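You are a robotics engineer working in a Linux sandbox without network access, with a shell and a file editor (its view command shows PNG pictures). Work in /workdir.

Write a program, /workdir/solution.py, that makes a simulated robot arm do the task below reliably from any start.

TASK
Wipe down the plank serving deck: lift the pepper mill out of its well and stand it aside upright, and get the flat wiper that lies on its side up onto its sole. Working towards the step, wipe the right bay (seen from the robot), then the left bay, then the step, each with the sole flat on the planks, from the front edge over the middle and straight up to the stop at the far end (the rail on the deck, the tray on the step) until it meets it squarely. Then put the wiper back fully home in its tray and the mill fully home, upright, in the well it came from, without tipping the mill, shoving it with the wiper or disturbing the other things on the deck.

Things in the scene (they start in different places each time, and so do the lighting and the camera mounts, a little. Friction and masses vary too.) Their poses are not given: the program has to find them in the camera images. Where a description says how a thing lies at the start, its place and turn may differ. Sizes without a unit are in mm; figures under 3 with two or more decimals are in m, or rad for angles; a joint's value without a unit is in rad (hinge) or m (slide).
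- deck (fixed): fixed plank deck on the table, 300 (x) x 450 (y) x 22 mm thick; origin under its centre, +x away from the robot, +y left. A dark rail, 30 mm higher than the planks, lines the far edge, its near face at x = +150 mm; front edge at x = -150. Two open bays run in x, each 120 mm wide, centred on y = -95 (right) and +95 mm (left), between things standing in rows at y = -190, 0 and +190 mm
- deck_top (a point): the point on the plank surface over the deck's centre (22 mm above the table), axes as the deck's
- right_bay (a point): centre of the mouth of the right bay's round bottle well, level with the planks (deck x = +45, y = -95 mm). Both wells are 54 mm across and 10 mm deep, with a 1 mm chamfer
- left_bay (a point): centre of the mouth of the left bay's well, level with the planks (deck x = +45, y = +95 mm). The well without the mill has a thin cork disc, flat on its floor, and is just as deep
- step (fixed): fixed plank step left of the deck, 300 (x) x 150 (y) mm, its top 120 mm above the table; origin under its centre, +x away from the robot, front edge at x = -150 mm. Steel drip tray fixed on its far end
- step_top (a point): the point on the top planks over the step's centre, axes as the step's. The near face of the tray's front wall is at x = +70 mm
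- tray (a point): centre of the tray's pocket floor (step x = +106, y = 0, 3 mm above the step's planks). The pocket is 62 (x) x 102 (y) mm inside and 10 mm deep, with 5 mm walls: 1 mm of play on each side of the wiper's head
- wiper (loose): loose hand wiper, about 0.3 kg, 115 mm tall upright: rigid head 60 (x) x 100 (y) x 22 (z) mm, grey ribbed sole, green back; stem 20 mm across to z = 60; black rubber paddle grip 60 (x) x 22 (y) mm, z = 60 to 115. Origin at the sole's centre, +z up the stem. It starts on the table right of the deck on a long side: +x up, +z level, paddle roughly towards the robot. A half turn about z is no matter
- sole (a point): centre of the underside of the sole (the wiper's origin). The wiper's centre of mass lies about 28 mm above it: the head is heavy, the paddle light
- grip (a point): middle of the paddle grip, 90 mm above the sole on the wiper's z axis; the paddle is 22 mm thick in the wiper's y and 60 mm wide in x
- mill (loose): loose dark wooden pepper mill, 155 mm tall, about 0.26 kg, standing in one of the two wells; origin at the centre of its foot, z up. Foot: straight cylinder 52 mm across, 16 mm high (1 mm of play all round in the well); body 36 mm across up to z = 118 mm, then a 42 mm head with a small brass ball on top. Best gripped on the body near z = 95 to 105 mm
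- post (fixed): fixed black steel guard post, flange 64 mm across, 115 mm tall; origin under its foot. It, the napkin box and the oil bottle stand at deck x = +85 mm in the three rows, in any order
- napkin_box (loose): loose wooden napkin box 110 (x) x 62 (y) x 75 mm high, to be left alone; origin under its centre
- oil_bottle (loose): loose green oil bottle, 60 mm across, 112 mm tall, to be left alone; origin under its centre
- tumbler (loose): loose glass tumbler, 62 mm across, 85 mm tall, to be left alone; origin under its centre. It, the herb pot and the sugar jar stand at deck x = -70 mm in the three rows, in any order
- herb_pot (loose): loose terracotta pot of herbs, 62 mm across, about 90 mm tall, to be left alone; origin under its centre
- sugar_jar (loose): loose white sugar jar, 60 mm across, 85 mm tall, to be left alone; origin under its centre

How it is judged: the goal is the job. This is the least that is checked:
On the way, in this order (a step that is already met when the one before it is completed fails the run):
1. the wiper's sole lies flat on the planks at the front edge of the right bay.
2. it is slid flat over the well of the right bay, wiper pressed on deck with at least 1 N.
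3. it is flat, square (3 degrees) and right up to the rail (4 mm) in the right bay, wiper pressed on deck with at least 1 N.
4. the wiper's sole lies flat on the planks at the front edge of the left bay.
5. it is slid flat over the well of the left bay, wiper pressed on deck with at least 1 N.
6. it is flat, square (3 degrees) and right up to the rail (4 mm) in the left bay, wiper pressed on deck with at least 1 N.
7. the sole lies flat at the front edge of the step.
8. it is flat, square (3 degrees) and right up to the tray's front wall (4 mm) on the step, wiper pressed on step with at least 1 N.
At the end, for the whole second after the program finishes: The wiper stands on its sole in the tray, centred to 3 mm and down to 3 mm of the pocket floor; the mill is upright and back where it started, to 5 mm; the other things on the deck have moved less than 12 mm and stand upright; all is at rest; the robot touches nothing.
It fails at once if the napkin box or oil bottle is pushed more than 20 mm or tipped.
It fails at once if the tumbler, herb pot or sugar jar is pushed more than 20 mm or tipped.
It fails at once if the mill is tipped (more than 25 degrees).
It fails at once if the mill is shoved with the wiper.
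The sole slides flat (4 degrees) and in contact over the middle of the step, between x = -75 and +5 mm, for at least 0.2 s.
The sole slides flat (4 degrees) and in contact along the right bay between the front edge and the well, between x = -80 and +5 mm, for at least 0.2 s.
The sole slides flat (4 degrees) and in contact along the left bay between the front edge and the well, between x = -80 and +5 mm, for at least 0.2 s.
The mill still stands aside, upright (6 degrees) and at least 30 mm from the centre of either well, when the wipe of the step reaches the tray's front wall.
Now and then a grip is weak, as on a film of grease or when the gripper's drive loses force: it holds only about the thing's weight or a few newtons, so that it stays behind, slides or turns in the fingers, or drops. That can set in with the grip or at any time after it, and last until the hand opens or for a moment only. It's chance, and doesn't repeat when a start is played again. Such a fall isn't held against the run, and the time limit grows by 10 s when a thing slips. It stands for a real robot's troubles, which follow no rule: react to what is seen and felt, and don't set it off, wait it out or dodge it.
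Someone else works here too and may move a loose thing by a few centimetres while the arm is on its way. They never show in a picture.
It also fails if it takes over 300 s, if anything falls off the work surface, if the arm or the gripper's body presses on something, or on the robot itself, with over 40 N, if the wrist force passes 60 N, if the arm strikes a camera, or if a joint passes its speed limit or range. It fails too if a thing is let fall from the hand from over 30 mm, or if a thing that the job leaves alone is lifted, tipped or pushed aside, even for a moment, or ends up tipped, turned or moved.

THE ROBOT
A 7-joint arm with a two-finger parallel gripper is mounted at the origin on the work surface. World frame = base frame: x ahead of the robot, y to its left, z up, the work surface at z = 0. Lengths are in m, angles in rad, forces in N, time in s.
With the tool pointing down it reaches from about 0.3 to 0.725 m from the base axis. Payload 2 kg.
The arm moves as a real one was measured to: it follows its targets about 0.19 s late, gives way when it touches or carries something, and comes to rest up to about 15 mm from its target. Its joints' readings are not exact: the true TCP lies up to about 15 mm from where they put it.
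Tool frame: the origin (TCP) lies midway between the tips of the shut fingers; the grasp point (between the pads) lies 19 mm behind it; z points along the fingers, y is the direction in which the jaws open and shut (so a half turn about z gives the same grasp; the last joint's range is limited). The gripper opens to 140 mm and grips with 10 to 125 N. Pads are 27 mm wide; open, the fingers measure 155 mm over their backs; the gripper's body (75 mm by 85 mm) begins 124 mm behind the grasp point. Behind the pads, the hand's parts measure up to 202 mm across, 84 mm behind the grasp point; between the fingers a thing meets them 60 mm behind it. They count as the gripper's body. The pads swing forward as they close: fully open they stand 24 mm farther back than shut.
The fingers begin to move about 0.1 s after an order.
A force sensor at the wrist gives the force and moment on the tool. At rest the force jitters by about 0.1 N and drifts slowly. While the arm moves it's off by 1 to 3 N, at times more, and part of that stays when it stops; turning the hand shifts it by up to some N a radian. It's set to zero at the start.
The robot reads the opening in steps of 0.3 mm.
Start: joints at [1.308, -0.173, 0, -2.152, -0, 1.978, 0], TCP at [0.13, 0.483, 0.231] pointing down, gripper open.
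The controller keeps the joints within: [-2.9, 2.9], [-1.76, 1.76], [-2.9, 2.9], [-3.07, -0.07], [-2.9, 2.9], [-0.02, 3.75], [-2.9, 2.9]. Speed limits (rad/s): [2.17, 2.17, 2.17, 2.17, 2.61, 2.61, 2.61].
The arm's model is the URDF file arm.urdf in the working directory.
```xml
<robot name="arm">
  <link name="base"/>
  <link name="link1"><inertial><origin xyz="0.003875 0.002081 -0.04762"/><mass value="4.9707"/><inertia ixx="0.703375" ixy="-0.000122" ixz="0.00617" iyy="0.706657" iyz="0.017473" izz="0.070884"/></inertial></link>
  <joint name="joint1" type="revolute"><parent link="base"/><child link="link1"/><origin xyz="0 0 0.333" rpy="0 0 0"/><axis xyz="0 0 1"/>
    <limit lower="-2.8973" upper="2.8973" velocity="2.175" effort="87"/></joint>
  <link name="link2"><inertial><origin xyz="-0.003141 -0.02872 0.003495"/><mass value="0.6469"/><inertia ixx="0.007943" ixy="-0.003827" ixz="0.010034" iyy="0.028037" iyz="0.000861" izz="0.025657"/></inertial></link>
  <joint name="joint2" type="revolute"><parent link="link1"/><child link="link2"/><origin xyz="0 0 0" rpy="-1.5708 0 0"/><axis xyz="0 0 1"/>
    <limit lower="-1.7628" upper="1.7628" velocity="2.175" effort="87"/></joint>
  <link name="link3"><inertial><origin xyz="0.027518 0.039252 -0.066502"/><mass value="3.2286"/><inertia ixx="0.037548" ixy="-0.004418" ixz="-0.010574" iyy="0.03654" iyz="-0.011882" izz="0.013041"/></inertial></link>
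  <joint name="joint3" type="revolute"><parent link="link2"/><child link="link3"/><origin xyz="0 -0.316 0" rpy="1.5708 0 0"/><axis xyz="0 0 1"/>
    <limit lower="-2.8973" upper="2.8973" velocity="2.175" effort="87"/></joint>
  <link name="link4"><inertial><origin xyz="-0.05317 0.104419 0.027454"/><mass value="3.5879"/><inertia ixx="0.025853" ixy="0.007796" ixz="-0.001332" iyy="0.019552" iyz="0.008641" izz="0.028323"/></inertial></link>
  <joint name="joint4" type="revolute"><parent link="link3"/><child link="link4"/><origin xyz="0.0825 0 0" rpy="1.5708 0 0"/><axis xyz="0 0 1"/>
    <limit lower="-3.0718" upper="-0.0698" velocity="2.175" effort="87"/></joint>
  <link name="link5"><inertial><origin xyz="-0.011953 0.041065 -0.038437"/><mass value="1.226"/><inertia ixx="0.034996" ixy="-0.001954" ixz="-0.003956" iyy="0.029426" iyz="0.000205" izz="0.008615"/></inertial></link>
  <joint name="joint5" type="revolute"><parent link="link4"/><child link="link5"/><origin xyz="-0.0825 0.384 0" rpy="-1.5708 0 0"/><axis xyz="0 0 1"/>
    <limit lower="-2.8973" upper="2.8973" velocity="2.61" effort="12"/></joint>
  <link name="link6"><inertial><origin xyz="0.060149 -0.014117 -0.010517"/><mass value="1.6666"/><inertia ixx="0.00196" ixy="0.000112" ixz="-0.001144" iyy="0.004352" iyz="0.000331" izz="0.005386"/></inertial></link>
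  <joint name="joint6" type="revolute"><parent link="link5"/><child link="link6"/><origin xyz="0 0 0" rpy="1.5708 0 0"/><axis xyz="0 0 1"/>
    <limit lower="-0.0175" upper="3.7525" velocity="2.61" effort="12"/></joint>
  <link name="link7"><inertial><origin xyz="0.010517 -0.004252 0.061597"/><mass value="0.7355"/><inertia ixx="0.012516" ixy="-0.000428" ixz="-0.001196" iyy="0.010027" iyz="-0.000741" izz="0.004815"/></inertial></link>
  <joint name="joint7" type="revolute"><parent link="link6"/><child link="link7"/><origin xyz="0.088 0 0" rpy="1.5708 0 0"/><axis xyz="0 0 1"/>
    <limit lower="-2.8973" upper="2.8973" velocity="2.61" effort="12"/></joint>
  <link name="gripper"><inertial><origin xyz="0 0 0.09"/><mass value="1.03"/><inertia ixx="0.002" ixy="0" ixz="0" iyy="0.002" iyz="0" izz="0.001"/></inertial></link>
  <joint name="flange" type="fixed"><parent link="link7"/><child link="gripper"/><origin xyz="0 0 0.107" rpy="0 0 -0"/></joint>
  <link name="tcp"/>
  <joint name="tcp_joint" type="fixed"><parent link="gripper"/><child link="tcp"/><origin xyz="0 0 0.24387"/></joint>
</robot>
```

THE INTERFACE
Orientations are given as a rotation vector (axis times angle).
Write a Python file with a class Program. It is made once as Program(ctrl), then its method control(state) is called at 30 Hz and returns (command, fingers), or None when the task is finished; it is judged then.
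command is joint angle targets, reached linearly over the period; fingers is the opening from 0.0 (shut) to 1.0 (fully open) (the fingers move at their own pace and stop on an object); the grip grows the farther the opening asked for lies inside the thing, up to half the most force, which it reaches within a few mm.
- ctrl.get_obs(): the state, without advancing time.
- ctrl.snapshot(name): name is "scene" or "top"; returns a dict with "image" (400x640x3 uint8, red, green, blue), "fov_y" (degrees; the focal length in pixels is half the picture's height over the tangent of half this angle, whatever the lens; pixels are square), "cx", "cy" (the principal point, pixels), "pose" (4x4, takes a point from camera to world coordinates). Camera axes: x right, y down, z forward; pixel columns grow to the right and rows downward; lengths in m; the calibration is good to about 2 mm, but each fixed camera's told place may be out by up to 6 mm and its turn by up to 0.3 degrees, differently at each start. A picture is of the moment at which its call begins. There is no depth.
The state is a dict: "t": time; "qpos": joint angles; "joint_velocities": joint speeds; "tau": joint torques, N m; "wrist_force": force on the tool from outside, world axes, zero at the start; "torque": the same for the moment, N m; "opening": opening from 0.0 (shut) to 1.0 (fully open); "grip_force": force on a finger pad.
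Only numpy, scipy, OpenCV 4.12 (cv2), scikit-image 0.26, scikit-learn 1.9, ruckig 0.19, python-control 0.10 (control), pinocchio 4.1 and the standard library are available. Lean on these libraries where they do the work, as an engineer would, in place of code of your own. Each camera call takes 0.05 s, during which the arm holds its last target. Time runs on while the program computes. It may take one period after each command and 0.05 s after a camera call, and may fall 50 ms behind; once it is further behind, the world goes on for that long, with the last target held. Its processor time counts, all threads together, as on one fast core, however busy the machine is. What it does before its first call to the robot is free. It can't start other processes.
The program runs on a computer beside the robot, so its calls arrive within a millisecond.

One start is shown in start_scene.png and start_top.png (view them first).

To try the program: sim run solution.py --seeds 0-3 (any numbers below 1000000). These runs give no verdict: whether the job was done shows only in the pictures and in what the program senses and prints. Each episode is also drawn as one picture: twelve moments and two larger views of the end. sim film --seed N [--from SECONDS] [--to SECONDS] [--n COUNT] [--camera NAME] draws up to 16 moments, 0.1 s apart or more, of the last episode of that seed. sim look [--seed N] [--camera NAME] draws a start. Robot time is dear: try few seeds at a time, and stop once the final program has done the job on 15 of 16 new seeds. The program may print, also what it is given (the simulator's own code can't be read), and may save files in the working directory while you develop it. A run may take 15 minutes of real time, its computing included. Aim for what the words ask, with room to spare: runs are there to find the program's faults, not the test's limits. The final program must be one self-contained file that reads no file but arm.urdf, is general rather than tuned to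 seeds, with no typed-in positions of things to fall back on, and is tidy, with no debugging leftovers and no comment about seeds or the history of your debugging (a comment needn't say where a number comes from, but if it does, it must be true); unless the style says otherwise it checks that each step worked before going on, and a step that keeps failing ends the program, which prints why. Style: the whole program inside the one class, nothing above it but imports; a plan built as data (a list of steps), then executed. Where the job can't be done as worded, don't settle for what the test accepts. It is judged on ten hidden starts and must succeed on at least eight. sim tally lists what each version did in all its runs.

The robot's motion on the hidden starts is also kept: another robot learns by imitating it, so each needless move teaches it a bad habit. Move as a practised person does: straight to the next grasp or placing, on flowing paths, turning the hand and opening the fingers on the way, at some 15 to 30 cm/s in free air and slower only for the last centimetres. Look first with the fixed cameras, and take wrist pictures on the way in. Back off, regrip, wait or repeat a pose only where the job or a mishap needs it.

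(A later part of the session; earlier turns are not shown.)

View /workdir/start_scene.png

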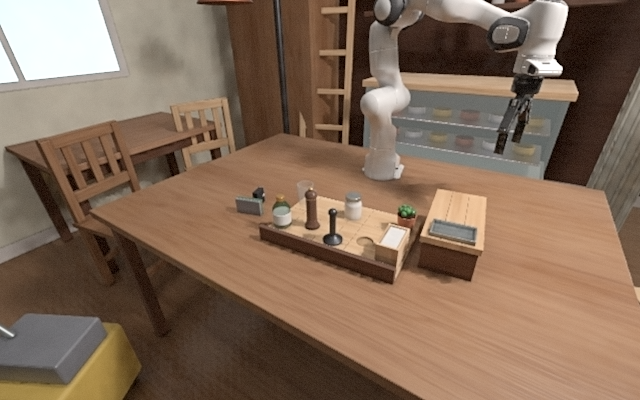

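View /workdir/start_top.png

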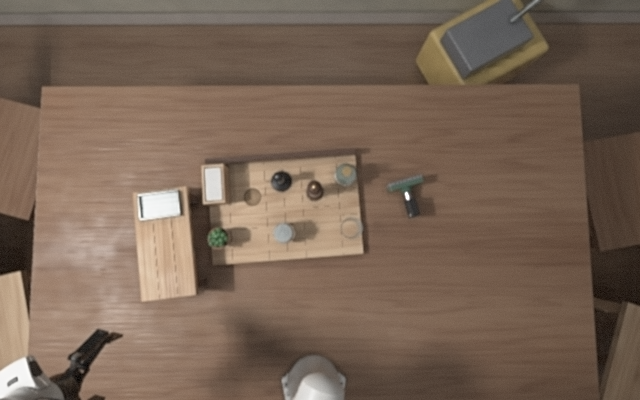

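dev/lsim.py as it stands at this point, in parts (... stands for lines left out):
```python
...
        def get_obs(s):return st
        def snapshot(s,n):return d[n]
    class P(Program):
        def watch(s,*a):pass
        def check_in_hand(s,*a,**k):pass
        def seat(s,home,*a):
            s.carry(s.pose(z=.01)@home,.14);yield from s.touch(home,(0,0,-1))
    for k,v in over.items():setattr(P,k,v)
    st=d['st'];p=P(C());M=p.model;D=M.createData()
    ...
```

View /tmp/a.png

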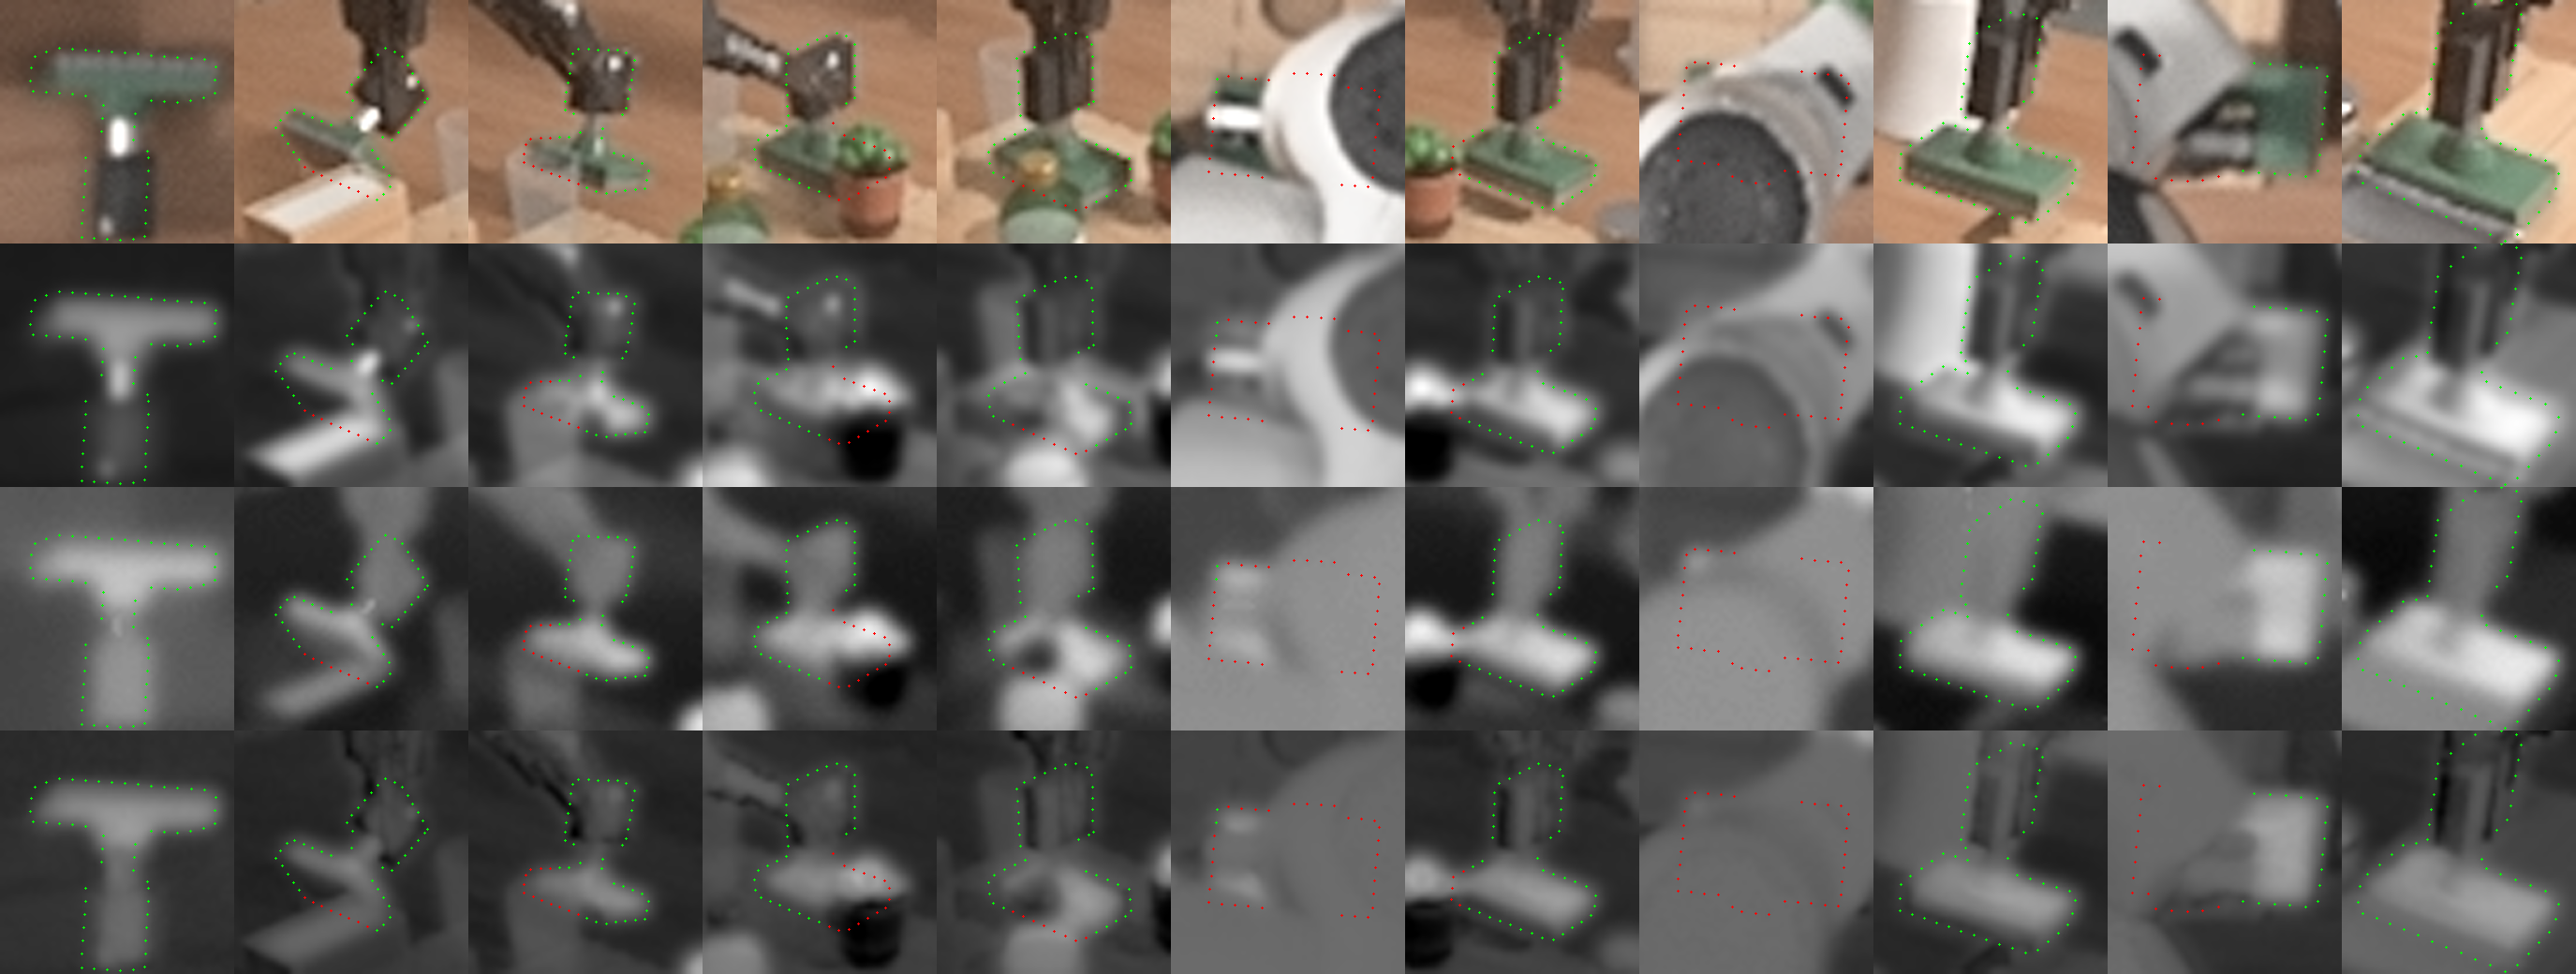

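```bash
cd /workdir; python - <<'E'
t=open('solution.py').read()
t=t.replace("""        grey /= grey[150:350:4, 150:500:4].mean()
        red, green, blue = cv2.split(cv2.log(image + 4))
""","""        level = grey[150:350:4, 150:500:4].mean()
        red, green, blue = cv2.split(cv2.log(image + 4))
""").replace("""light=grey, dark=-grey,
                    cool=2.5 * (green - red), plank""","""
                    light=grey / level, dark=-grey / level, cool=2.5 * (image[..., 1] - image[..., 0]) / level,
                    plank""").replace("2), \n","2),\n").replace("(-0.05, 0.05), (0, 0.022))","(-0.05, 0.05), (0.003, 0.022))")
open('solution.py','w').write(t)
E
python dev/t6.py r509_-51 | grep "wiper wiper\|top wiper"; python dev/t5.py | cut -c1-120
```

```text
6.2 top wiper None score 0.80 vis 1.00 cpu 0.012 [ 0.  -1.9 -0. ] [2.4 0.  0. ]
7.2 top wiper None score 0.79 vis 1.00 cpu 0.013 [ 0.  -2.2  0. ] [2.1 0.  0. ]
8.1 top wiper None score 0.77 vis 0.63 cpu 0.012 [ 0.  -2.4  0. ] [1.9 0.  0. ]
9.0 top wiper None score 0.72 vis 1.00 cpu 0.012 [ 0.  -2.7  0.2] [2.7 0.  0. ]
9.9 top wiper None score 0.68 vis 0.97 cpu 0.019 [ 0.  -2.5  0.1] [2.3 0.  0. ]
10.7 scene wiper wiper score 0.60 vis 0.71 cpu 0.006 [ 3.2 -0.   3.3] [ 0.  -8.2  0. ]
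11.6 scene wiper wiper score 0.70 vis 0.82 cpu 0.006 [-0.7  0.   5.9] [-0.   1.8 -0. ]
12.5 scene wiper wiper score 0.82 vis 0.77 cpu 0.006 [-3.4  0.   2.2] [-0.   0.9  0. ]
13.9 top wiper None score 0.39 vis 0.00 cpu 0.008 [44.1 64.5  0.3] [ 0.   0.  -8.6]
14.8 top wiper None score 0.25 vis 0.00 cpu 0.009 [45.2 -0.7  0.1] [  0.    0.  -17.2]
18.6 scene wiper wiper score 0.55 vis 0.97 cpu 0.008 [-17.7   0.   13.7] [ 0.   8.6 -0. ]
19.5 scene wiper wiper score 0.58 vis 0.84 cpu 0.006 [-2.1  0.  -0.8] [ 0.  -0.9  0. ]
20.4 scene wiper wiper score 0.83 vis 0.90 cpu 0.006 [-20.    0.    3.5] [ 0.  13.5 -0. ]
24.2 scene wiper wiper score 0.51 vis 1.00 cpu 0.006 [-17.3  -0.    6.7] [-0.  -4.2  0. ]
25.1 scene wiper wiper score 0.85 vis 1.00 cpu 0.007 [-0.6 -0.   1. ] [-0.  -1.8  0. ]
26.0 scene wiper wiper score 0.69 vis 1.00 cpu 0.006 [-11.6  -0.    0.4] [ 0.   9.8 -0. ]
29.1 scene wiper wiper score 0.81 vis 1.00 cpu 0.007 [ 8.1  0.  10.9] [ -0.  -14.8   0. ]
0 0.26 [0.92, 0.97, 0.96, 0.88, 0.85, 0.78] [-5.5 -0.5 -4.4] 0.095 [  42.4 -357.6] -4.5 [-64.8 319.3]
1 0.28 [0.84, 0.91, 0.88, 0.9, 0.82, 0.87] [-3.  -1.7 -4.1] 0.095 [  70.3 -344. ] 3.3 [-40.1 328.3]
2 0.28 [0.86, 0.83, 0.89, 0.87, 0.81, 0.72] [-3.5 -1.8 -4.8] -0.095 [  71.6 -355.3] 6.1 [-50.2 325.2]
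3 0.26 [0.84, 0.9, 0.91, 0.78, 0.77, 0.72] [-3.6 -2.9 -6.1] 0.095 [  57.1 -349.3] 0.8 [-75.6 321.9]
4 0.27 [0.87, 0.88, 0.94, 0.91, 0.81, 0.82] [-3.  -2.1 -4.9] -0.095 [  88.3 -365.9] 12.6 [-77.6 319.8]
5 0.29 [0.88, 0.87, 0.86, 0.82, 0.79, 0.69] [-4.  -1.6 -3.7] -0.095 [  68.7 -350.6] 0.1 [-51.2 320.2]
6 0.26 [0.8, 0.75, 0.76, 0.87, 0.74, 0.79] [-4.8 -2.7 -5.1] 0.095 [  98.8 -369.4] 3.2 [-31.  324.8]
7 0.27 [0.88, 0.97, 0.88, 0.77, 0.78, 0.86] [-5.3 -2.3 -5. ] -0.095 [  62.6 -379.7] -2.2 [-65.5 327.8]
8 0.26 [0.85, 0.81, 0.92, 0.85, 0.78, 0.81] [-3.3 -0.8 -3.9] 0.095 [  47.8 -339.9] 0.6 [-45.1 328.2]
9 0.27 [0.87, 0.87, 0.89, 0.77, 0.78, 0.81] [-2.9 -2.1 -5. ] 0.095 [  68.1 -350.4] -4.5 [-35.8 321.5]
10 0.26 [0.87, 0.91, 0.92, 0.86, 0.82, 0.8] [-3.9 -1.4 -4.7] 0.095 [  46.3 -369.3] 10.4 [-54.6 316.6]
11 0.25 [0.8, 0.92, 0.91, 0.84, 0.84, 0.79] [-6.6 -2.4 -5.1] 0.095 [  81.1 -371.1] -0.4 [-73.  329.6]
12 0.29 [0.85, 0.92, 0.93, 0.84, 0.85, 0.87] [-5.3 -0.8 -4.7] 0.095 [  41.1 -341.5] 9.5 [-62.6 317.9]
13 0.29 [0.86, 0.88, 0.9, 0.87, 0.78, 0.8] [-5.3 -1.1 -5. ] -0.095 [  84.  -366.7] 19.4 [-77.2 329.7]
14 0.28 [0.9, 0.92, 0.92, 0.96, 0.79, 0.8] [-6.3 -0.8 -4. ] 0.095 [  84.8 -373.5] 13.5 [-48.3 322.9]
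15 0.28 [0.95, 0.98, 0.94, 0.93, 0.85, 0.81] [-5.2 -1.2 -3.5] -0.095 [  94.  -343.3] 10.5 [-50.2 316.3]
16 0.3 [0.87, 0.88, 0.93, 0.93, 0.78, 0.8] [-6.3 -0.8 -4.3] -0.095 [  52.7 -378.3] 6.9 [-52.3 316.8]
17 0.28 [0.81, 0.8, 0.88, 0.93, 0.73, 0.77] [-5.3 -0.8 -3.7] 0.095 [  71.3 -367.8] 6.9 [-69.6 319.6]
18 0.27 [0.87, 0.94, 0.87, 0.95, 0.81, 0.77] [-4.  -0.9 -4.4] 0.095 [  89.9 -372.4] 14.1 [-32.  322.4]
19 0.25 [0.91, 0.92, 0.88, 0.89, 0.69, 0.65] [-5.8 -2.5 -5.5] -0.095 [  88.4 -372.8] 1.0 [-60.  317.1]
20 0.26 [0.84, 0.81, 0.87, 0.88, 0.84, 0.7] [-4.3 -1.3 -4.4] -0.095 [  65.5 -344.4] 5.6 [-63.9 324.5]
21 0.25 [0.79, 0.78, 0.85, 0.91, 0.83, 0.86] [-4.6 -1.1 -5. ] -0.095 [  51.6 -374.4] 0.7 [-48.8 329.8]
22 0.26 [0.94, 0.96, 0.76, 0.92, 0.8, 0.86] [-5.8 -1.2 -4.2] 0.095 [  65.3 -376. ] 8.3 [-57.5 329.3]
23 0.25 [0.87, 0.9, 0.88, 0.94, 0.81, 0.74] [-5.  -1.4 -4.1] 0.095 [  48.7 -359.4] 6.2 [-48.1 328.3]
```

```bash
cd /workdir/dev; cat > a4.py <<'E'
import pickle,numpy as np,pinocchio as pin,sys
from kin import *
np.set_printoptions(precision=3,suppress=True,linewidth=200)
for name in sys.argv[1:]:
  R=pickle.load(open(f'logs/{name}.pkl','rb'))['rec'];g_=lambda k:np.array([r['st'][k] for r in R])
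  t,q,v,tau,Fw=map(g_,('t','qpos','joint_velocities','tau','wrist_force'));qd=np.array([r['cmd'] for r in R])
  g=np.array([pin.computeGeneralizedGravity(M,D,x).copy() for x in q]);a=np.gradient(v,t,axis=0)
  J=np.array([jac(x) for x in q]);Z=np.array([fk(x)[:3,2] for x in q])
  tk=np.c_[t,t+1/30-1e-4].ravel();qk=np.stack([np.r_[qd[:1],qd[:-1]],qd],1).reshape(-1,7)
  tf=np.arange(0,t[-1],.002);qf=np.array([np.interp(tf,tk,qk[:,j]) for j in range(7)]).T
  res=[]
  for lim in (.5,.6,.8,1,99):
    ql=qf.copy();L=np.array([2.17]*4+[2.61]*3)*lim*.002
    for k in range(1,len(tf)):ql[k]=ql[k-1]+np.clip(qf[k]-ql[k-1],-L,L)
    for dl in (.05,.06,.07,.08):
      qdp=np.array([np.interp(t-dl,tf,ql[:,j]) for j in range(7)]).T
      rows=[];y=[]
      for k in range(len(t)):
        Jk=J[k].copy();Jk[:3]+=np.cross(Jk[3:].T,-.24387*Z[k]).T;e=qdp[k]-q[k]
        rows.append(np.c_[np.diag(e),-np.diag(v[k]),Jk[:3].T@Jk[:3]@e,Jk[3:].T@Jk[3:]@e,-Jk[:3].T@Jk[:3]@v[k],-Jk[3:].T@Jk[3:]@v[k]]);y.append(tau[k]-g[k])
      A=np.concatenate(rows);y=np.concatenate(y);x=np.linalg.lstsq(A,y,rcond=None)[0];res.append((round(float((A@x-y).std()),3),lim,dl,x))
  for r in sorted(res,key=lambda r:r[0])[:4]:print(r)
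  rn=np.array([pin.rnea(M,D,q[k],v[k],a[k]).copy() for k in range(len(t))]);free=np.array([r['car'] is None for r in R])
  for j in range(7):
    m=(abs(v[:,j])>.02)&free
    A=np.c_[np.sign(v[m,j]),v[m,j],a[m,j],np.ones(m.sum())];y=(tau-rn)[m,j]
    x=np.linalg.lstsq(A,y,rcond=None)[0];print(j,x,(A@x-y).std().round(3))
E
python a4.py r509_-51
```

```text
(0.371, 99, 0.07, array([ 47.533,  37.604,  60.43 ,  17.279,  38.06 ,  29.97 ,  11.045,   7.629,   8.446,   8.737,   4.698,   4.132,   3.433,   1.287, 388.503,   8.393,  30.545,   0.246]))
(0.383, 99, 0.06, array([ 45.465,  34.072,  58.505,  14.849,  36.463,  28.403,  10.41 ,   7.746,   7.872,   8.939,   4.155,   4.246,   3.465,   1.307, 371.175,   9.261,  31.776,   0.484]))
(0.427, 1, 0.07, array([ 48.432,  37.294,  59.96 ,  19.666,  34.586,  29.168,  11.503,   7.631,   8.282,   8.596,   5.102,   3.379,   3.221,   1.267, 379.327,   6.727,  29.984,   0.091]))
(0.431, 1, 0.06, array([ 46.478,  33.766,  58.195,  17.646,  34.425,  28.144,  11.144,   7.79 ,   7.734,   8.832,   4.68 ,   3.695,   3.355,   1.339, 362.509,   7.481,  31.17 ,   0.289]))
0 [ 0.429  0.321  0.486 -0.429] 0.541
1 [ 1.17   0.257  0.329 -1.151] 0.608
2 [ 0.743 -0.026  0.377 -0.165] 0.495
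3 [ 0.966 -0.228  0.132  0.456] 0.434
4 [0.871 0.006 0.119 0.066] 0.123
5 [0.522 0.097 0.058 0.057] 0.15
6 [0.41  0.017 0.053 0.021] 0.057
```

```bash
cd /workdir/dev; cat > a5.py <<'E'
import pickle,numpy as np,pinocchio as pin,sys,matplotlib;matplotlib.use('Agg');import matplotlib.pyplot as plt
from kin import *
R=pickle.load(open(f'logs/{sys.argv[1]}.pkl','rb'))['rec'];g_=lambda k:np.array([r['st'][k] for r in R])
t,q,v,tau,Fw=map(g_,('t','qpos','joint_velocities','tau','wrist_force'));qd=np.array([r['cmd'] for r in R])
g=np.array([pin.computeGeneralizedGravity(M,D,x).copy() for x in q])
tk=np.c_[t,t+1/30-1e-4].ravel();qk=np.stack([np.r_[qd[:1],qd[:-1]],qd],1).reshape(-1,7)
qdp=np.array([np.interp(t-.065,tk,qk[:,j]) for j in range(7)]).T
E=[]
for k in range(len(t)):
    J=jac(q[k]);J[:3]+=np.cross(J[3:].T,-.24387*fk(q[k])[:3,2]).T
    K=np.diag([40,30,50,25,35,25,10])+J.T*np.repeat([400,15],3)@J;Dm=np.diag([5.6,7.5,7,6.3,3,2.8,1.5])+J.T*np.repeat([36,1.8],3)@J
    E.append(np.linalg.solve(K,tau[k]-g[k]+Dm@v[k]))
E=np.array(E)
fig,ax=plt.subplots(7,1,figsize=(22,16),sharex=True)
for j in range(7):ax[j].plot(t,(qdp-q)[:,j],t,E[:,j]);ax[j].grid()
ax[0].set_xlim(6,21);plt.tight_layout();plt.savefig('/tmp/a.png',dpi=80)
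E
python a5.py r509_-51
```

View /tmp/a.png

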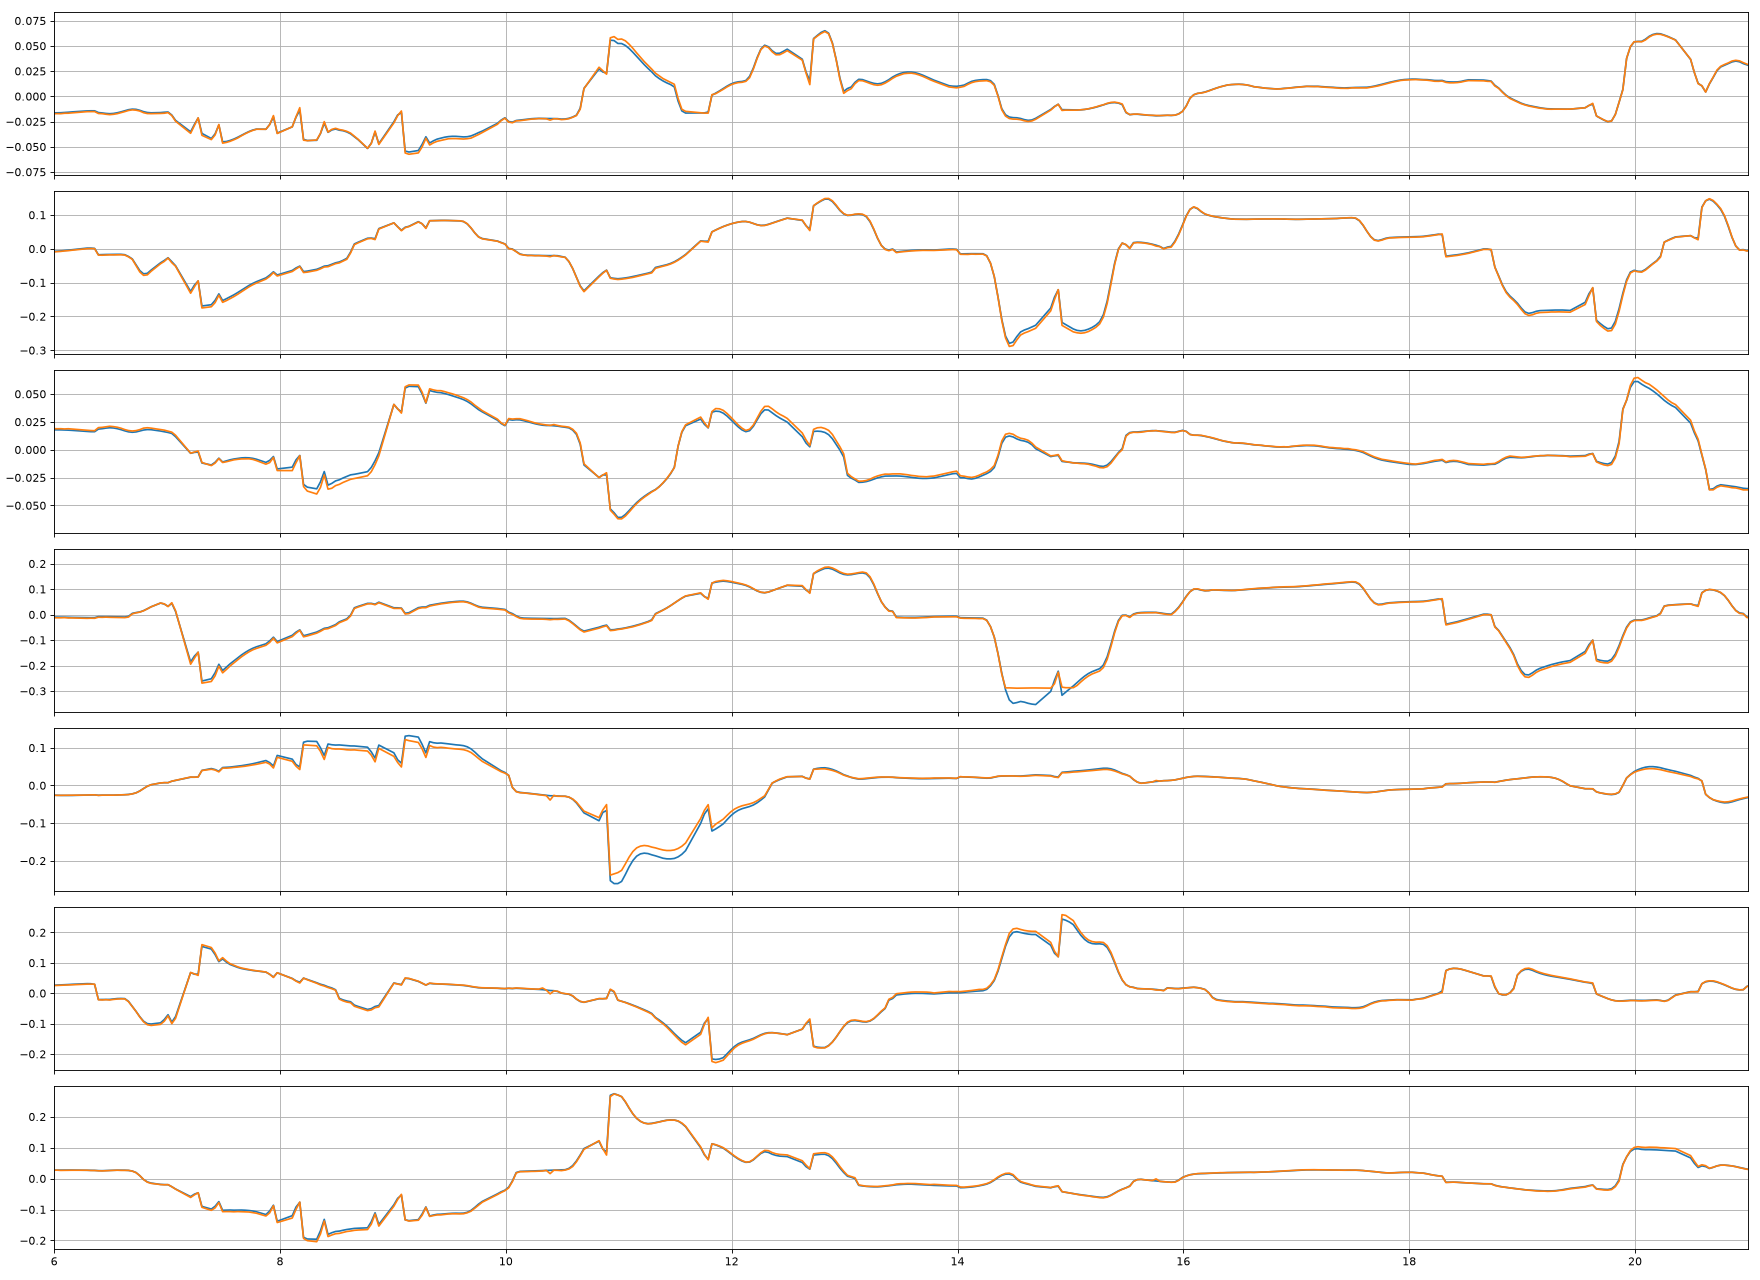

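```bash
cd /workdir/dev; sed -i 's/for lim in (.5,.6,.8,1,99)/for lim in (99,)/; s/for dl in (.05,.06,.07,.08)/for dl in (.06,.065,.07)/; s/e=qdp\[k\]-q\[k\]$/e=np.clip(qdp[k]-q[k],-.287,.287)/' a4.py; python a4.py r509_-51 | head -3
cd /workdir; python - <<'E'
t=open('solution.py').read()
a=t.index("    def execute(self, plan):");b=t.index("    # ---------------------------------------------------------------- motion")
new='''    def execute(self, plan):
        for what, thing, action, arguments in plan:
            for self.attempt in range(self.TRIES):
                try:
                    if self.attempt and thing:
                        yield from self.recover(thing)
                    if thing and self.held != thing:
                        yield from self.take(thing)
                    yield from action(*arguments)
                    break
                except self.Mishap as mishap:
                    print(f"{self.now:.1f} s, trying to {what}: {mishap}.")
                    self.halt()
                    yield
            else:
                print(f"Stopped: could not {what} in {self.TRIES} tries.")
                return
        print(f"Done after {self.now:.1f} s.")

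    def control(self, state):
        starting = self.state is None
        self.state = state
        if starting:
            self.served = self.now
            self.halt()
        try:
            next(self.task)
        except StopIteration:
            return None
        return self.servo(), self.width / self.STROKE

    # ----------------------------------------------------------------- steps

    def survey(self):
        """Find the deck, the step, both loose things and the true place of the fingers."""
        self.estimate, self.covariance = np.zeros(len(self.SPREAD)), np.diag(self.SPREAD ** 2)
        top, scene = shots = [self.shoot("top"), self.shoot("scene")]
        around, turns = self.pose(0.5), np.radians(np.arange(-15, 16, 3))
        for (name, slab, _, _), span in zip(self.fixture_marks("top"), ((0.2, 0.3), (0.15, 0.1))):
            self.anchor[name], score = self.search(top, slab, "plank", around, around, span, 0.008, turns)
            if score < 0.4:
                raise self.Mishap(f"the {name} is not in sight")
            around = self.pose(*self.apply(self.anchor[name], (0, 0.35, 0)))
        if self.refine([(shot, self.fixture_marks(shot["name"])) for shot in shots], (7, 5, 3, 1.5)) < 0.5:
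            raise self.Mishap("the two cameras disagree about the deck and the step")
        self.refine([(shot, self.finger_marks(shot)) for shot in shots], (8, 6, 4, 2.5, 1.5))

        def darkness(lane):
            body = self.apply(self.well(lane), self.lathe((0.008, 0.05), (0.008, 0.10)))
            return sum(self.sample(shot["dark"], self.project(shot, body)[None]).mean() for shot in shots)

        self.mill_lane = max((-self.BAY_Y, self.BAY_Y), key=darkness)
        self.where["mill"] = self.well(self.mill_lane)
        right_of_deck = self.frame("deck") @ self.pose(0.05, -0.40, self.HEAD[0], pitch=-np.pi / 2)
        self.where["wiper"], score = self.locate(top, "wiper", right_of_deck, 0.15, 0.7)
        if score < self.CONVINCING:
            raise self.Mishap("the wiper is not in sight")
        yield
        self.halt()

    def stand_mill_aside(self):
        """Lift the mill over the rail and stand it on the table just behind."""
        spot = self.mill_aside()
        self.queue_hop(spot, 0.008)
        yield from self.touch(spot, self.DOWNWARD, 0.03)
        yield from self.release()

    def stand_wiper_up(self):
        """Swing the wiper upright on the way to the mouth of the right bay, and stand it there."""
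        if self.carried()[2, 2] > 0.9 and self.hand()[2, 2] < -0.9:
            return
        deck = self.frame("deck")
        spot = deck @ self.pose(self.FRONT + self.HEAD[0], -self.BAY_Y, self.DECK_TOP)
        x, y, z = self.relative("deck", self.hand())[:3, 3]
        beside_deck = y < -0.28
        height = (self.DECK_TOP if beside_deck else max(self.ROWS_TOP, z)) + 0.025
        entry = deck @ self.pose(self.FRONT - 0.012, -self.BAY_Y, height)
        if beside_deck:
            swung = self.hand_for(deck @ self.pose(pitch=-0.45))
            swung[:3, 3] = self.apply(deck, (self.FRONT - 0.045, -0.28, height + self.GRIP_HEIGHT["wiper"]))
            self.go(self.pose(z=0.025) @ self.hand(), self.STEADY)
            self.go(swung, self.FAST)
        else:
            self.go(self.pose(z=height + self.GRIP_HEIGHT["wiper"] - z) @ self.hand(), self.STEADY)
        self.carry(entry, self.FAST)
        while np.linalg.norm(self.leader[:3] - self.route[-1][0][:3]) > 0.06 or len(self.route) > 1:
            yield from self.wait()
        if (yield from self.turned_in_fingers()):
            self.route.clear()
            self.carry(entry, self.STEADY)
        self.carry(spot @ self.pose(z=0.010), self.STEADY)
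        if abs((yield from self.touch(spot, self.DOWNWARD, 0.02))) > 0.012:
            raise self.Mishap("the wiper has slid in the fingers")
        yield from self.release(0.028)

    def wipe(self, name, lane, height, stop):
        """One stroke, pressed on the planks, from the front edge up to the stop."""
        if self.hand()[2, 2] > -0.9 or self.carried()[2, 2] < 0.9:
            yield from self.stand_wiper_up()
            yield from self.take("wiper")
        base = self.frame(name)
        start = base @ self.pose(self.FRONT + self.HEAD[0] - 0.002, lane, height)
        end = base @ self.pose(stop - self.HEAD[0], lane, height)
        if np.linalg.norm((self.carried() - start)[:3, 3]) > 0.006:
            self.queue_transfer(start)
            if abs((yield from self.touch(start, self.DOWNWARD, 0.03))) > 0.005:
                raise self.Mishap("the wiper has slid in the fingers")
        self.press(base, (None, None, -self.PRESSURE))
        self.carry(end @ self.pose(-0.012), self.WIPE)
        loads = []
        while self.route:
            yield from self.wait()
            loads.append(self.felt()[2])
            if abs(self.carried()[2, 3] - height) > 0.006:
                raise self.Mishap("the sole is no longer flat on the planks")
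        self.log("stroke", median=np.median(loads) / 1000, low=np.min(loads[12:]) / 1000)
        if np.median(loads) < self.PRESSURE / 2:
            raise self.Mishap("the sole was not pressed on the planks")
        if abs((yield from self.touch(end, base[:3, 0], 0.016))) > 0.007:
            raise self.Mishap("the wiper has turned in the fingers")
        self.press(base, (self.PRESSURE, None, -self.PRESSURE))
        yield from self.wait(0.25)
        self.press()

    def stow_wiper(self):
        if self.hand()[2, 2] > -0.9 or self.carried()[2, 2] < 0.9:
            yield from self.stand_wiper_up()
            yield from self.take("wiper")
        step = self.frame("step")
        at_wall = step @ self.pose(self.TRAY_WALL - self.HEAD[0], 0, self.STEP_TOP)
        if np.linalg.norm((self.carried() - at_wall)[:3, 3]) > 0.006:
            self.queue_transfer(at_wall @ self.pose(-0.02))
            yield from self.touch(at_wall @ self.pose(-0.02), self.DOWNWARD, 0.03)
            yield from self.touch(at_wall, step[:3, 0], 0.02)
        home = step @ self.pose(self.TRAY_X, 0, self.TRAY_FLOOR)
        self.carry(at_wall @ self.pose(-0.004, 0, 0.027), self.STEADY)
        side = -1 if self.attempt % 2 else 1
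        yield from self.seat(home, self.HEAD * (1, side), (0.075, 0.045 * side), 0.004 + 0.001 * self.attempt)
        yield from self.release()
        yield from self.check_home("wiper", home)

    def return_mill(self):
        home = self.well(self.mill_lane)
        self.queue_hop(home, None)
        yield from self.seat(home, (-0.026, 0.0), (-0.10, 0.0), 0.004 + 0.002 * self.attempt)
        yield from self.release()
        self.go(self.risen(), self.FAST)
        yield from self.arrive()
        yield from self.check_home("mill", home)

    # ---------------------------------------------------------------- places

    def well(self, lane):
        return self.frame("deck") @ self.pose(self.WELL_X, lane, self.DECK_TOP - self.POCKET_DEPTH)

    def mill_aside(self):
        return self.frame("deck") @ self.pose(self.RAIL + 0.068, self.mill_lane)

    def support(self, point):
        """What lies under a point: the fixture's name, if any, and the height of its top."""
        for name, half_width, height in (("step", 0.075, self.STEP_TOP), ("deck", 0.225, self.DECK_TOP)):
            x, y, _ = self.apply(np.linalg.inv(self.frame(name)), point)
            if abs(x) < -self.FRONT and abs(y) < half_width:
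                return name, height
        return None, 0.0

    def top_of(self, thing):
        return max(self.apply(self.where[thing], solid)[:, 2].max() for solid in self.solids[thing])

    def risen(self):
        """The hand's pose straight above where it is, clear of whatever stands around it."""
        hand = self.hand()
        tops = [self.top_of(thing) for thing, place in self.where.items()
                if np.linalg.norm((place - hand)[:2, 3]) < 0.12]
        return self.pose(z=max(0.0, max([self.ROWS_TOP] + tops) + 0.06 - hand[2, 3])) @ hand

    def grasp_for(self, thing):
        """The hand's pose for gripping a thing as it now stands or lies.

        A lying wiper is taken with the hand tilted, so that the wrist can turn it upright.
        Standing things are taken with the slight tilt that suits the arm's reach.
        """
        place, deck = self.where[thing], self.frame("deck")
        centre = self.apply(place, (0, 0, self.GRIP_HEIGHT[thing]))
        if thing == "mill":
            heading, tilt = deck[:3, 0], 0.2
        elif place[2, 2] > 0.7:
            heading, tilt = place[:3, 0] * np.sign(place[:3, 0] @ deck[:3, 0]), 1.2 * (deck[0, 3] - 0.5)
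        else:
            heading, tilt = -place[:3, 2], 0.58
            centre[2] += 0.004
        return self.pose(*centre, np.arctan2(heading[1], heading[0]), -tilt) @ self.DOWN

    # ---------------------------------------------------------------- skills

    def take(self, thing):
        """Reach for a thing, watching on the way in case it is moved, and grip it."""
        opening = self.THICKNESS[thing] + 0.045
        if np.linalg.norm((self.grasp_for(thing) - self.hand())[:3, 3]) < 0.02:
            self.go(self.grasp_for(thing), self.STEADY)
        else:
            self.go(self.risen(), self.FAST)
            while self.route:
                yield from self.wait()
            self.width, self.seen_moved = opening, False
            self.queue_approach(thing, 3)
            yield from self.wait(0.3)
            while len(self.route) > 1:
                before = self.grasp_for(thing)
                yield from self.watch(thing)
                jumped = np.linalg.norm((self.grasp_for(thing) - before)[:3, 3]) > 0.012
                legs, next_look = 3 if jumped else len(self.route), self.now + 0.4
                self.queue_approach(thing, legs)
                while len(self.route) > 1 and self.now < next_look:
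                    yield from self.wait()
        yield from self.arrive(0.12)
        yield from self.grip(thing)

    def queue_approach(self, thing, legs):
        """Make the route the last few of three legs: over the thing, down beside it, onto the grasp."""
        grasp = self.grasp_for(thing)
        above = max(self.top_of(thing), self.ROWS_TOP) + 0.06 - grasp[2, 3]
        self.route.clear()
        for height, speed in ((above, self.FAST), (0.015, self.STEADY), (0.0, 0.08))[3 - legs:]:
            self.go(self.pose(z=height) @ grasp, speed)

    def watch(self, thing):
        """One picture on the way in: of the fingers while the mill is in its well, else of the thing."""
        place = self.where[thing]
        if thing == "mill" and np.linalg.norm((place - self.well(self.mill_lane))[:3, 3]) < 0.005:
            shot = yield from self.glance("scene")
            self.refine([(shot, self.finger_marks(shot))], (3, 2, 1.5))
            self.where[thing] = self.well(self.mill_lane)
            return
        shot = yield from self.glance("scene" if thing == "mill" else "top")
        if self.share_in_view(shot, thing, place) > 0.6:
            found, score = self.locate(shot, thing, place, 0.07, 0.0 if thing == "mill" else 0.42)
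            self.log("watch", score=score / 1000, shift=(found - place)[:2, 3])
            if score > self.CONVINCING and self.share_in_view(shot, thing, found) > 0.6:
                self.seen_moved |= np.linalg.norm((found - place)[:2, 3]) > 0.009
                if self.seen_moved or thing == "wiper":
                    self.where[thing] = found

    def grip(self, thing):
        self.width = self.THICKNESS[thing] - 0.012
        deadline = self.now + 0.6
        while self.state["grip_force"] < self.FIRM and self.now < deadline:
            yield
        yield
        self.gap = self.state["opening"] * self.STROKE
        if abs(self.gap - self.THICKNESS[thing]) > 0.005 or self.state["grip_force"] < self.FIRM:
            raise self.Mishap(f"the fingers closed to {self.gap * 1000:.0f} mm with {self.state['grip_force']:.0f} N")
        # The pads centre and square the thing; its place along them stays as it was seen.
        place = np.linalg.inv(self.hand()) @ self.where[thing]
        up = place[:3, 2] * (1, 0, 1) / np.linalg.norm(place[::2, 2])
        side = np.array([0.0, -1.0, 0.0])
        self.in_hand = np.eye(4)
        self.in_hand[:3] = np.c_[np.cross(side, up), side, up, place[:3, 3] * (1, 0, 1)]
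        self.held = thing
        self.tare[2] -= self.WEIGHT[thing]

    def release(self, slack=0.035):
        thing, self.held = self.held, None
        self.where[thing] = self.carried()
        self.width = self.THICKNESS[thing] + slack
        self.tare[2] += self.WEIGHT[thing]
        self.press()
        yield from self.wait(0.15)

    def turned_in_fingers(self):
        """See whether the wiper has swung or slid in the fingers, and if so note how it now hangs."""
        shot = yield from self.glance("scene")
        hand = self.frame("hand", q=shot["q"])
        between_pads, place = hand @ self.pose(roll=np.pi / 2), hand @ self.in_hand
        _, as_gripped = self.search(shot, self.solids["wiper"], "cool", between_pads, place, (0.005, 0.005), 0.005, [0])
        found, score = self.locate(shot, "wiper", place, 0.025, 1.6, between_pads)
        self.log("inhand", a=as_gripped / 1000, b=score / 1000, shift=(found - place)[:3, 3])
        if score < max(self.CONVINCING, as_gripped + 0.15):
            return False
        print(f"{self.now:.1f} s: the wiper has shifted in the fingers.")
        self.in_hand = np.linalg.inv(hand) @ found
        return True

    def queue_hop(self, spot, hover):
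        """Queue the mill's carry straight up, across the rail and, if asked, down to just over a spot."""
        for place in (self.carried(), spot):
            self.carry(self.pose(*place[:2, 3], self.RAIL_TOP + 0.026) @ self.turn_of(spot), self.STEADY)
        if hover:
            self.carry(self.pose(z=hover) @ spot, self.STEADY)

    def queue_transfer(self, spot):
        """Queue the upright wiper's carry to just over a spot, low along the bays and round the rows."""
        deck = self.frame("deck")
        x, y, z = self.relative("deck", self.carried())[:3, 3]
        there = self.relative("deck", spot)[:3, 3]
        height = max(z, there[2]) + 0.022
        self.carry(self.pose(*self.apply(deck, (x - 0.012, y, z + 0.016))) @ self.turn_of(self.carried()), self.STEADY)
        if self.support(self.carried()[:3, 3])[0] == "step" or abs(y - there[1]) < 0.015:
            corners = []
        elif there[2] > self.DECK_TOP + 0.01:
            height += 0.008
            corners = [(min(x, -0.09), y), there[:2]]
        else:
            corners = [(min(x, self.FRONT - 0.008), y), (self.FRONT - 0.008, there[1])]
        for corner in corners:
            self.carry(self.pose(*self.apply(deck, (*corner, height))) @ self.turn_of(spot), self.FAST)
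        self.carry(self.pose(z=0.008) @ spot, self.STEADY)

    def touch(self, place, direction, beyond):
        """Run the queued legs, then creep until the carried thing meets what is at a place.

        Gives how far short of the place that was felt, and corrects the hold by as much.
        """
        self.carry(self.pose(*direction * beyond) @ place, self.CREEP)
        free = deque([-self.state["wrist_force"] @ direction], maxlen=9)
        while True:
            yield from self.wait()
            short = (place - self.carried())[:3, 3] @ direction
            resistance = -self.state["wrist_force"] @ direction
            if len(self.route) <= 1 and short < 0.025:
                self.feeling = True
                if resistance - np.median(free) > self.CONTACT:
                    break
            if len(self.route) > 1 or short > 0.006:
                free.append(resistance)
            if self.arrived():
                raise self.Mishap(f"the {self.held} met nothing")
        self.log("touch", short=short)
        self.in_hand[:3, 3] += self.hand()[:3, :3].T @ direction * short
        self.halt(self.hand_for(place))
        return short

    def seat(self, home, toe, lean, margin):
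        """Dip the carried thing's toe into its pocket, slide it up to the wall, and level it as it sinks."""
        toe = np.r_[toe, 0]
        forward = np.sign(toe)
        leaning = self.pose(*toe) @ self.pose(pitch=lean[0], roll=-lean[1]) @ self.pose(*-toe)
        short = home @ self.pose(*-margin * forward)
        for height, speed in ((0.011, self.STEADY), (0.003, self.WIPE), (-0.008, self.CREEP)):
            self.carry(short @ self.pose(z=self.POCKET_DEPTH + height) @ leaning, speed)

        def offset():
            return (np.linalg.inv(home) @ self.carried())[:3, 3]

        while len(self.route) > 1 or offset()[2] > self.POCKET_DEPTH + 0.012:
            yield from self.wait()
        self.feeling = True
        while self.felt()[2] < self.CONTACT and not self.arrived():
            yield from self.wait()
        self.log("rim", off=offset())
        dipped = self.pose(z=offset()[2] - leaning[2, 3]) @ leaning
        self.halt(self.hand_for(short @ dipped))
        self.press(home, (*(self.NUDGE * forward[:2]), -self.NUDGE))
        self.carry(home @ dipped, 0.02)
        deadline = self.now + 2.5
        while offset()[2] > 0.0065:
            if self.now > deadline or np.abs(offset()[:2]).max() > margin + 0.006:
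                raise self.Mishap(f"the {self.held} sticks on the rim")
            yield from self.wait()
        self.log("in", off=offset())
        self.route.clear()
        self.press(home, (0.0, 0.0, -self.PRESSURE))
        self.carry(home @ self.pose(*offset()[:2] - 0.001 * forward[:2]), 0.04)
        deadline = self.now + 2.5
        while not (self.arrived(0.1) and offset()[2] < 0.003 and self.felt()[2] > 2.5):
            if self.now > deadline:
                raise self.Mishap(f"the {self.held} does not go fully down")
            yield from self.wait()
        self.log("home", off=offset())

    def check_home(self, thing, home):
        """Check by eye that a thing just let go of stands down in its pocket, not up on the rim."""
        shot = yield from self.glance("scene")
        found, score = self.locate(shot, thing, home, 0.02, 0.0, home @ self.pose(pitch=np.pi / 2))
        self.log("check", score=score / 1000, shift=(found - home)[:3, 3])

    def recover(self, thing):
        """After a mishap: put down what is still held, let go, and find the thing afresh."""
        if self.held and abs(self.state["opening"] * self.STROKE - self.gap) < 0.002:
            spot = self.refuge()
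            if np.linalg.norm((spot - self.carried())[:2, 3]) > 0.008:
                self.queue_hop(spot, 0.02) if thing == "mill" else self.queue_transfer(spot)
            elif self.felt()[2] > self.CONTACT:
                spot = None
            if spot is not None:
                yield from self.touch(spot, self.DOWNWARD, 0.04)
        if self.held:
            yield from self.release()
        self.width = self.THICKNESS[thing] + 0.045
        yield from self.wait(0.3)
        yield from self.find(thing)

    def refuge(self):
        """The nearest flat place to put the carried thing down."""
        if self.held == "mill":
            return self.mill_aside()
        options = []
        for name, lane, height, stop in self.STROKES:
            x = np.clip(self.relative(name, self.carried())[0, 3], self.FRONT + self.HEAD[0], stop - self.HEAD[0])
            options.append(self.frame(name) @ self.pose(x, lane, height))
        return min(options, key=lambda spot: np.linalg.norm((spot - self.carried())[:3, 3]))

    def find(self, thing):
        """Swing the arm out of the top camera's way and search for a thing near its last known place."""
        last = self.where[thing]
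        centre = self.apply(last, (0, 0, 0.03))
        self.go(self.risen(), self.FAST)
        bearing = np.arctan2(centre[1], centre[0])
        bearing += 0.75 if bearing > 0.3 else -0.75 * np.sign(bearing + 0.4)
        self.go(self.pose(yaw=bearing) @ self.pose(0.45, 0, 0.30, -bearing) @ self.DOWN, self.FAST)
        yield from self.arrive()
        shot = self.shoot("top")
        postures = [self.pose()] + [self.pose(z=self.HEAD[0], pitch=-np.pi / 2)] * (thing == "wiper")
        sightings = []
        for posture in postures:
            found = self.pose(*centre)
            for span in (0.13, 0.04):
                guess = self.pose(*found[:2, 3], self.support(self.apply(found, (0, 0, 0.03)))[1]) @ posture
                found, score = self.locate(shot, thing, guess, span, np.pi * (thing == "wiper"))
            sightings.append((score, found))
        score, found = max(sightings, key=lambda sighting: sighting[0])
        self.log("find", score=[s[0] / 1000 for s in sightings], pos=self.relative("deck", found)[:3, 3], up=found[2, 2] / 1000)
        if score < self.CONVINCING:
            raise self.Mishap(f"the {thing} is not to be seen in a state to be picked up")
        well = self.well(self.mill_lane)
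        self.where[thing] = well if thing == "mill" and np.linalg.norm((found - well)[:2, 3]) < 0.004 else found
        yield
        self.halt()

    def log(self, *a, **k):
        pass

'''
t=t[:a]+new+t[b:]
t=t.replace('''            ("get the wiper onto its sole", "wiper", self.stand_wiper_up, (-self.BAY_Y,)),
            ("wipe the right bay", "wiper", self.wipe, ("deck", -self.BAY_Y, self.DECK_TOP, self.RAIL)),
            ("wipe the left bay", "wiper", self.wipe, ("deck", self.BAY_Y, self.DECK_TOP, self.RAIL)),
            ("wipe the step", "wiper", self.wipe, ("step", 0.0, self.STEP_TOP, self.TRAY_WALL)),
''','''            ("get the wiper onto its sole", "wiper", self.stand_wiper_up, ()),
            ("wipe the right bay", "wiper", self.wipe, right_bay),
            ("wipe the left bay", "wiper", self.wipe, left_bay),
            ("wipe the step", "wiper", self.wipe, step),
''').replace('''            ("withdraw", None, self.withdraw, ()),
''','').replace('''        return [
            ("survey''','''        right_bay, left_bay, step = self.STROKES
        return [
            ("survey''')
t=t.replace('''    # Speeds (m/s, rad/s).
    FAST, STEADY, WIPE, CREEP, TURN, JOINT_SPEED = 0.28, 0.18, 0.14, 0.025, 1.0, 1.5
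''','''    # Strokes: the fixture, the lane's y, the height of the planks and the x of the stop.
    STROKES = (("deck", -BAY_Y, DECK_TOP, RAIL), ("deck", BAY_Y, DECK_TOP, RAIL), ("step", 0.0, STEP_TOP, TRAY_WALL))

    # Speeds (m/s, rad/s) and forces (N).
    FAST, STEADY, WIPE, CREEP, TURN = 0.28, 0.18, 0.14, 0.025, 1.0
    JOINT_SPEED = np.array([1.0, 1.0, 1.0, 1.0, 1.4, 1.4, 1.4])
    CONTACT, NUDGE, PRESSURE, KNOCK, FIRM = 3.5, 4.0, 5.0, 16.0, 30.0
''').replace('''    DOWN = np.diag([1.0, -1.0, -1.0, 1.0])
''','''    CONVINCING = 0.45

    DOWN = np.diag([1.0, -1.0, -1.0, 1.0])
    DOWNWARD = np.array([0.0, 0.0, -1.0])
''')
t=t.replace("        self.well = None\n","        self.mill_lane = None\n        self.seen_moved = False\n        self.attempt = 0\n        self.lookahead = 0.0\n")
t=t.replace("excess = max(1.0, np.abs(step).max() / (self.JOINT_SPEED * self.TICK))","excess = max(1.0, np.abs(step / self.JOINT_SPEED).max() / self.TICK)")
t=t.replace("""            if np.linalg.norm(self.felt()) > 25:
                raise self.Mishap("ran into something")
            if self.held and abs(self.state["opening"] * self.STROKE - self.gap) > 0.007:
                raise self.Mishap(f"the {self.held} slipped")
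""","""            if np.linalg.norm(self.felt()) > self.KNOCK:
                raise self.Mishap("the hand ran into something")
            if self.held and abs(self.state["opening"] * self.STROKE - self.gap) > 0.002:
                raise self.Mishap(f"the {self.held} is slipping out of the fingers")
""")
t=t.replace("        self.moved = self.now - self.BLEND\n","        self.clock, self.moved = self.now + self.DELAY, self.now - self.BLEND\n")
t=t.replace("return ahead + self.GAIN * error +","return ahead + self.lookahead * velocity + self.GAIN * error +")
t=t.replace('''    def shoot(self, name):''','''    def glance(self, name):
        """Take a picture on the move. The target is held meanwhile, so it is first set further ahead."""
        self.lookahead = 0.025
        yield
        self.lookahead = 0.0
        return self.shoot(name)

    def shoot(self, name):''')
t=t.replace('''    def search(self, shot''','''    def share_in_view(self, shot, thing, place):
        points, _ = self.outline(shot, place, self.solids[thing], 48)
        return self.in_view(shot, self.apply(place, points)).mean()

    def search(self, shot''')
t=t.replace('''    @staticmethod
    def apply(''','''    @staticmethod
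    def turn_of(pose):
        result = pose.copy()
        result[:3, 3] = 0
        return result

    @staticmethod
    def apply(''')
t=t.replace("0.098, 0.36, 1 / 60","0.098, 0.40, 1 / 60").replace("[5.6, 7.5, 7.0, 6.3, 3.0, 2.8, 1.5]","[5.6, 7.4, 6.9, 6.2, 3.7, 2.6, 1.5]").replace("0.93, 0.8, 0.6, 0.4]","0.93, 0.87, 0.58, 0.4]").replace("0.42, 0.0, -0.04","0.42, 0.06, 0.0").replace("0.11, 0.04, 0.035","0.11, 0.10, 0.04")
open('solution.py','w').write(t)
E
sed -i 's/def watch(s,\*a):pass/def watch(s,*a):yield/; s/def check_in_hand(s,\*a,\*\*k):pass/def check_home(s,*a):yield\n        def turned_in_fingers(s):\n            yield\n            return False/; s/yield from s.touch(home,(0,0,-1))/yield from s.touch(home,s.DOWNWARD,.02)/' dev/lsim.py; export OMP_NUM_THREADS=1; python dev/lsim.py 3
```

```text
(0.157, 99, 0.065, array([ 42.198,  30.89 ,  53.936,  23.263,  35.508,  25.665,   9.779,   6.378,   7.501,   7.405,   5.75 ,   3.827,   2.748,   1.242, 399.713,  13.66 ,  34.267,   1.519]))
(0.193, 99, 0.06, array([ 41.354,  29.101,  52.73 ,  22.046,  34.668,  24.756,   9.541,   6.389,   7.209,   7.394,   5.459,   3.856,   2.716,   1.258, 391.14 ,  14.178,  35.053,   1.727]))
(0.199, 99, 0.07, array([ 43.78 ,  33.189,  55.462,  24.411,  36.339,  26.629,  10.054,   6.485,   7.884,   7.464,   6.021,   3.789,   2.779,   1.226, 409.147,  12.965,  33.577,   1.276]))
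Done after 36.5 s.
```

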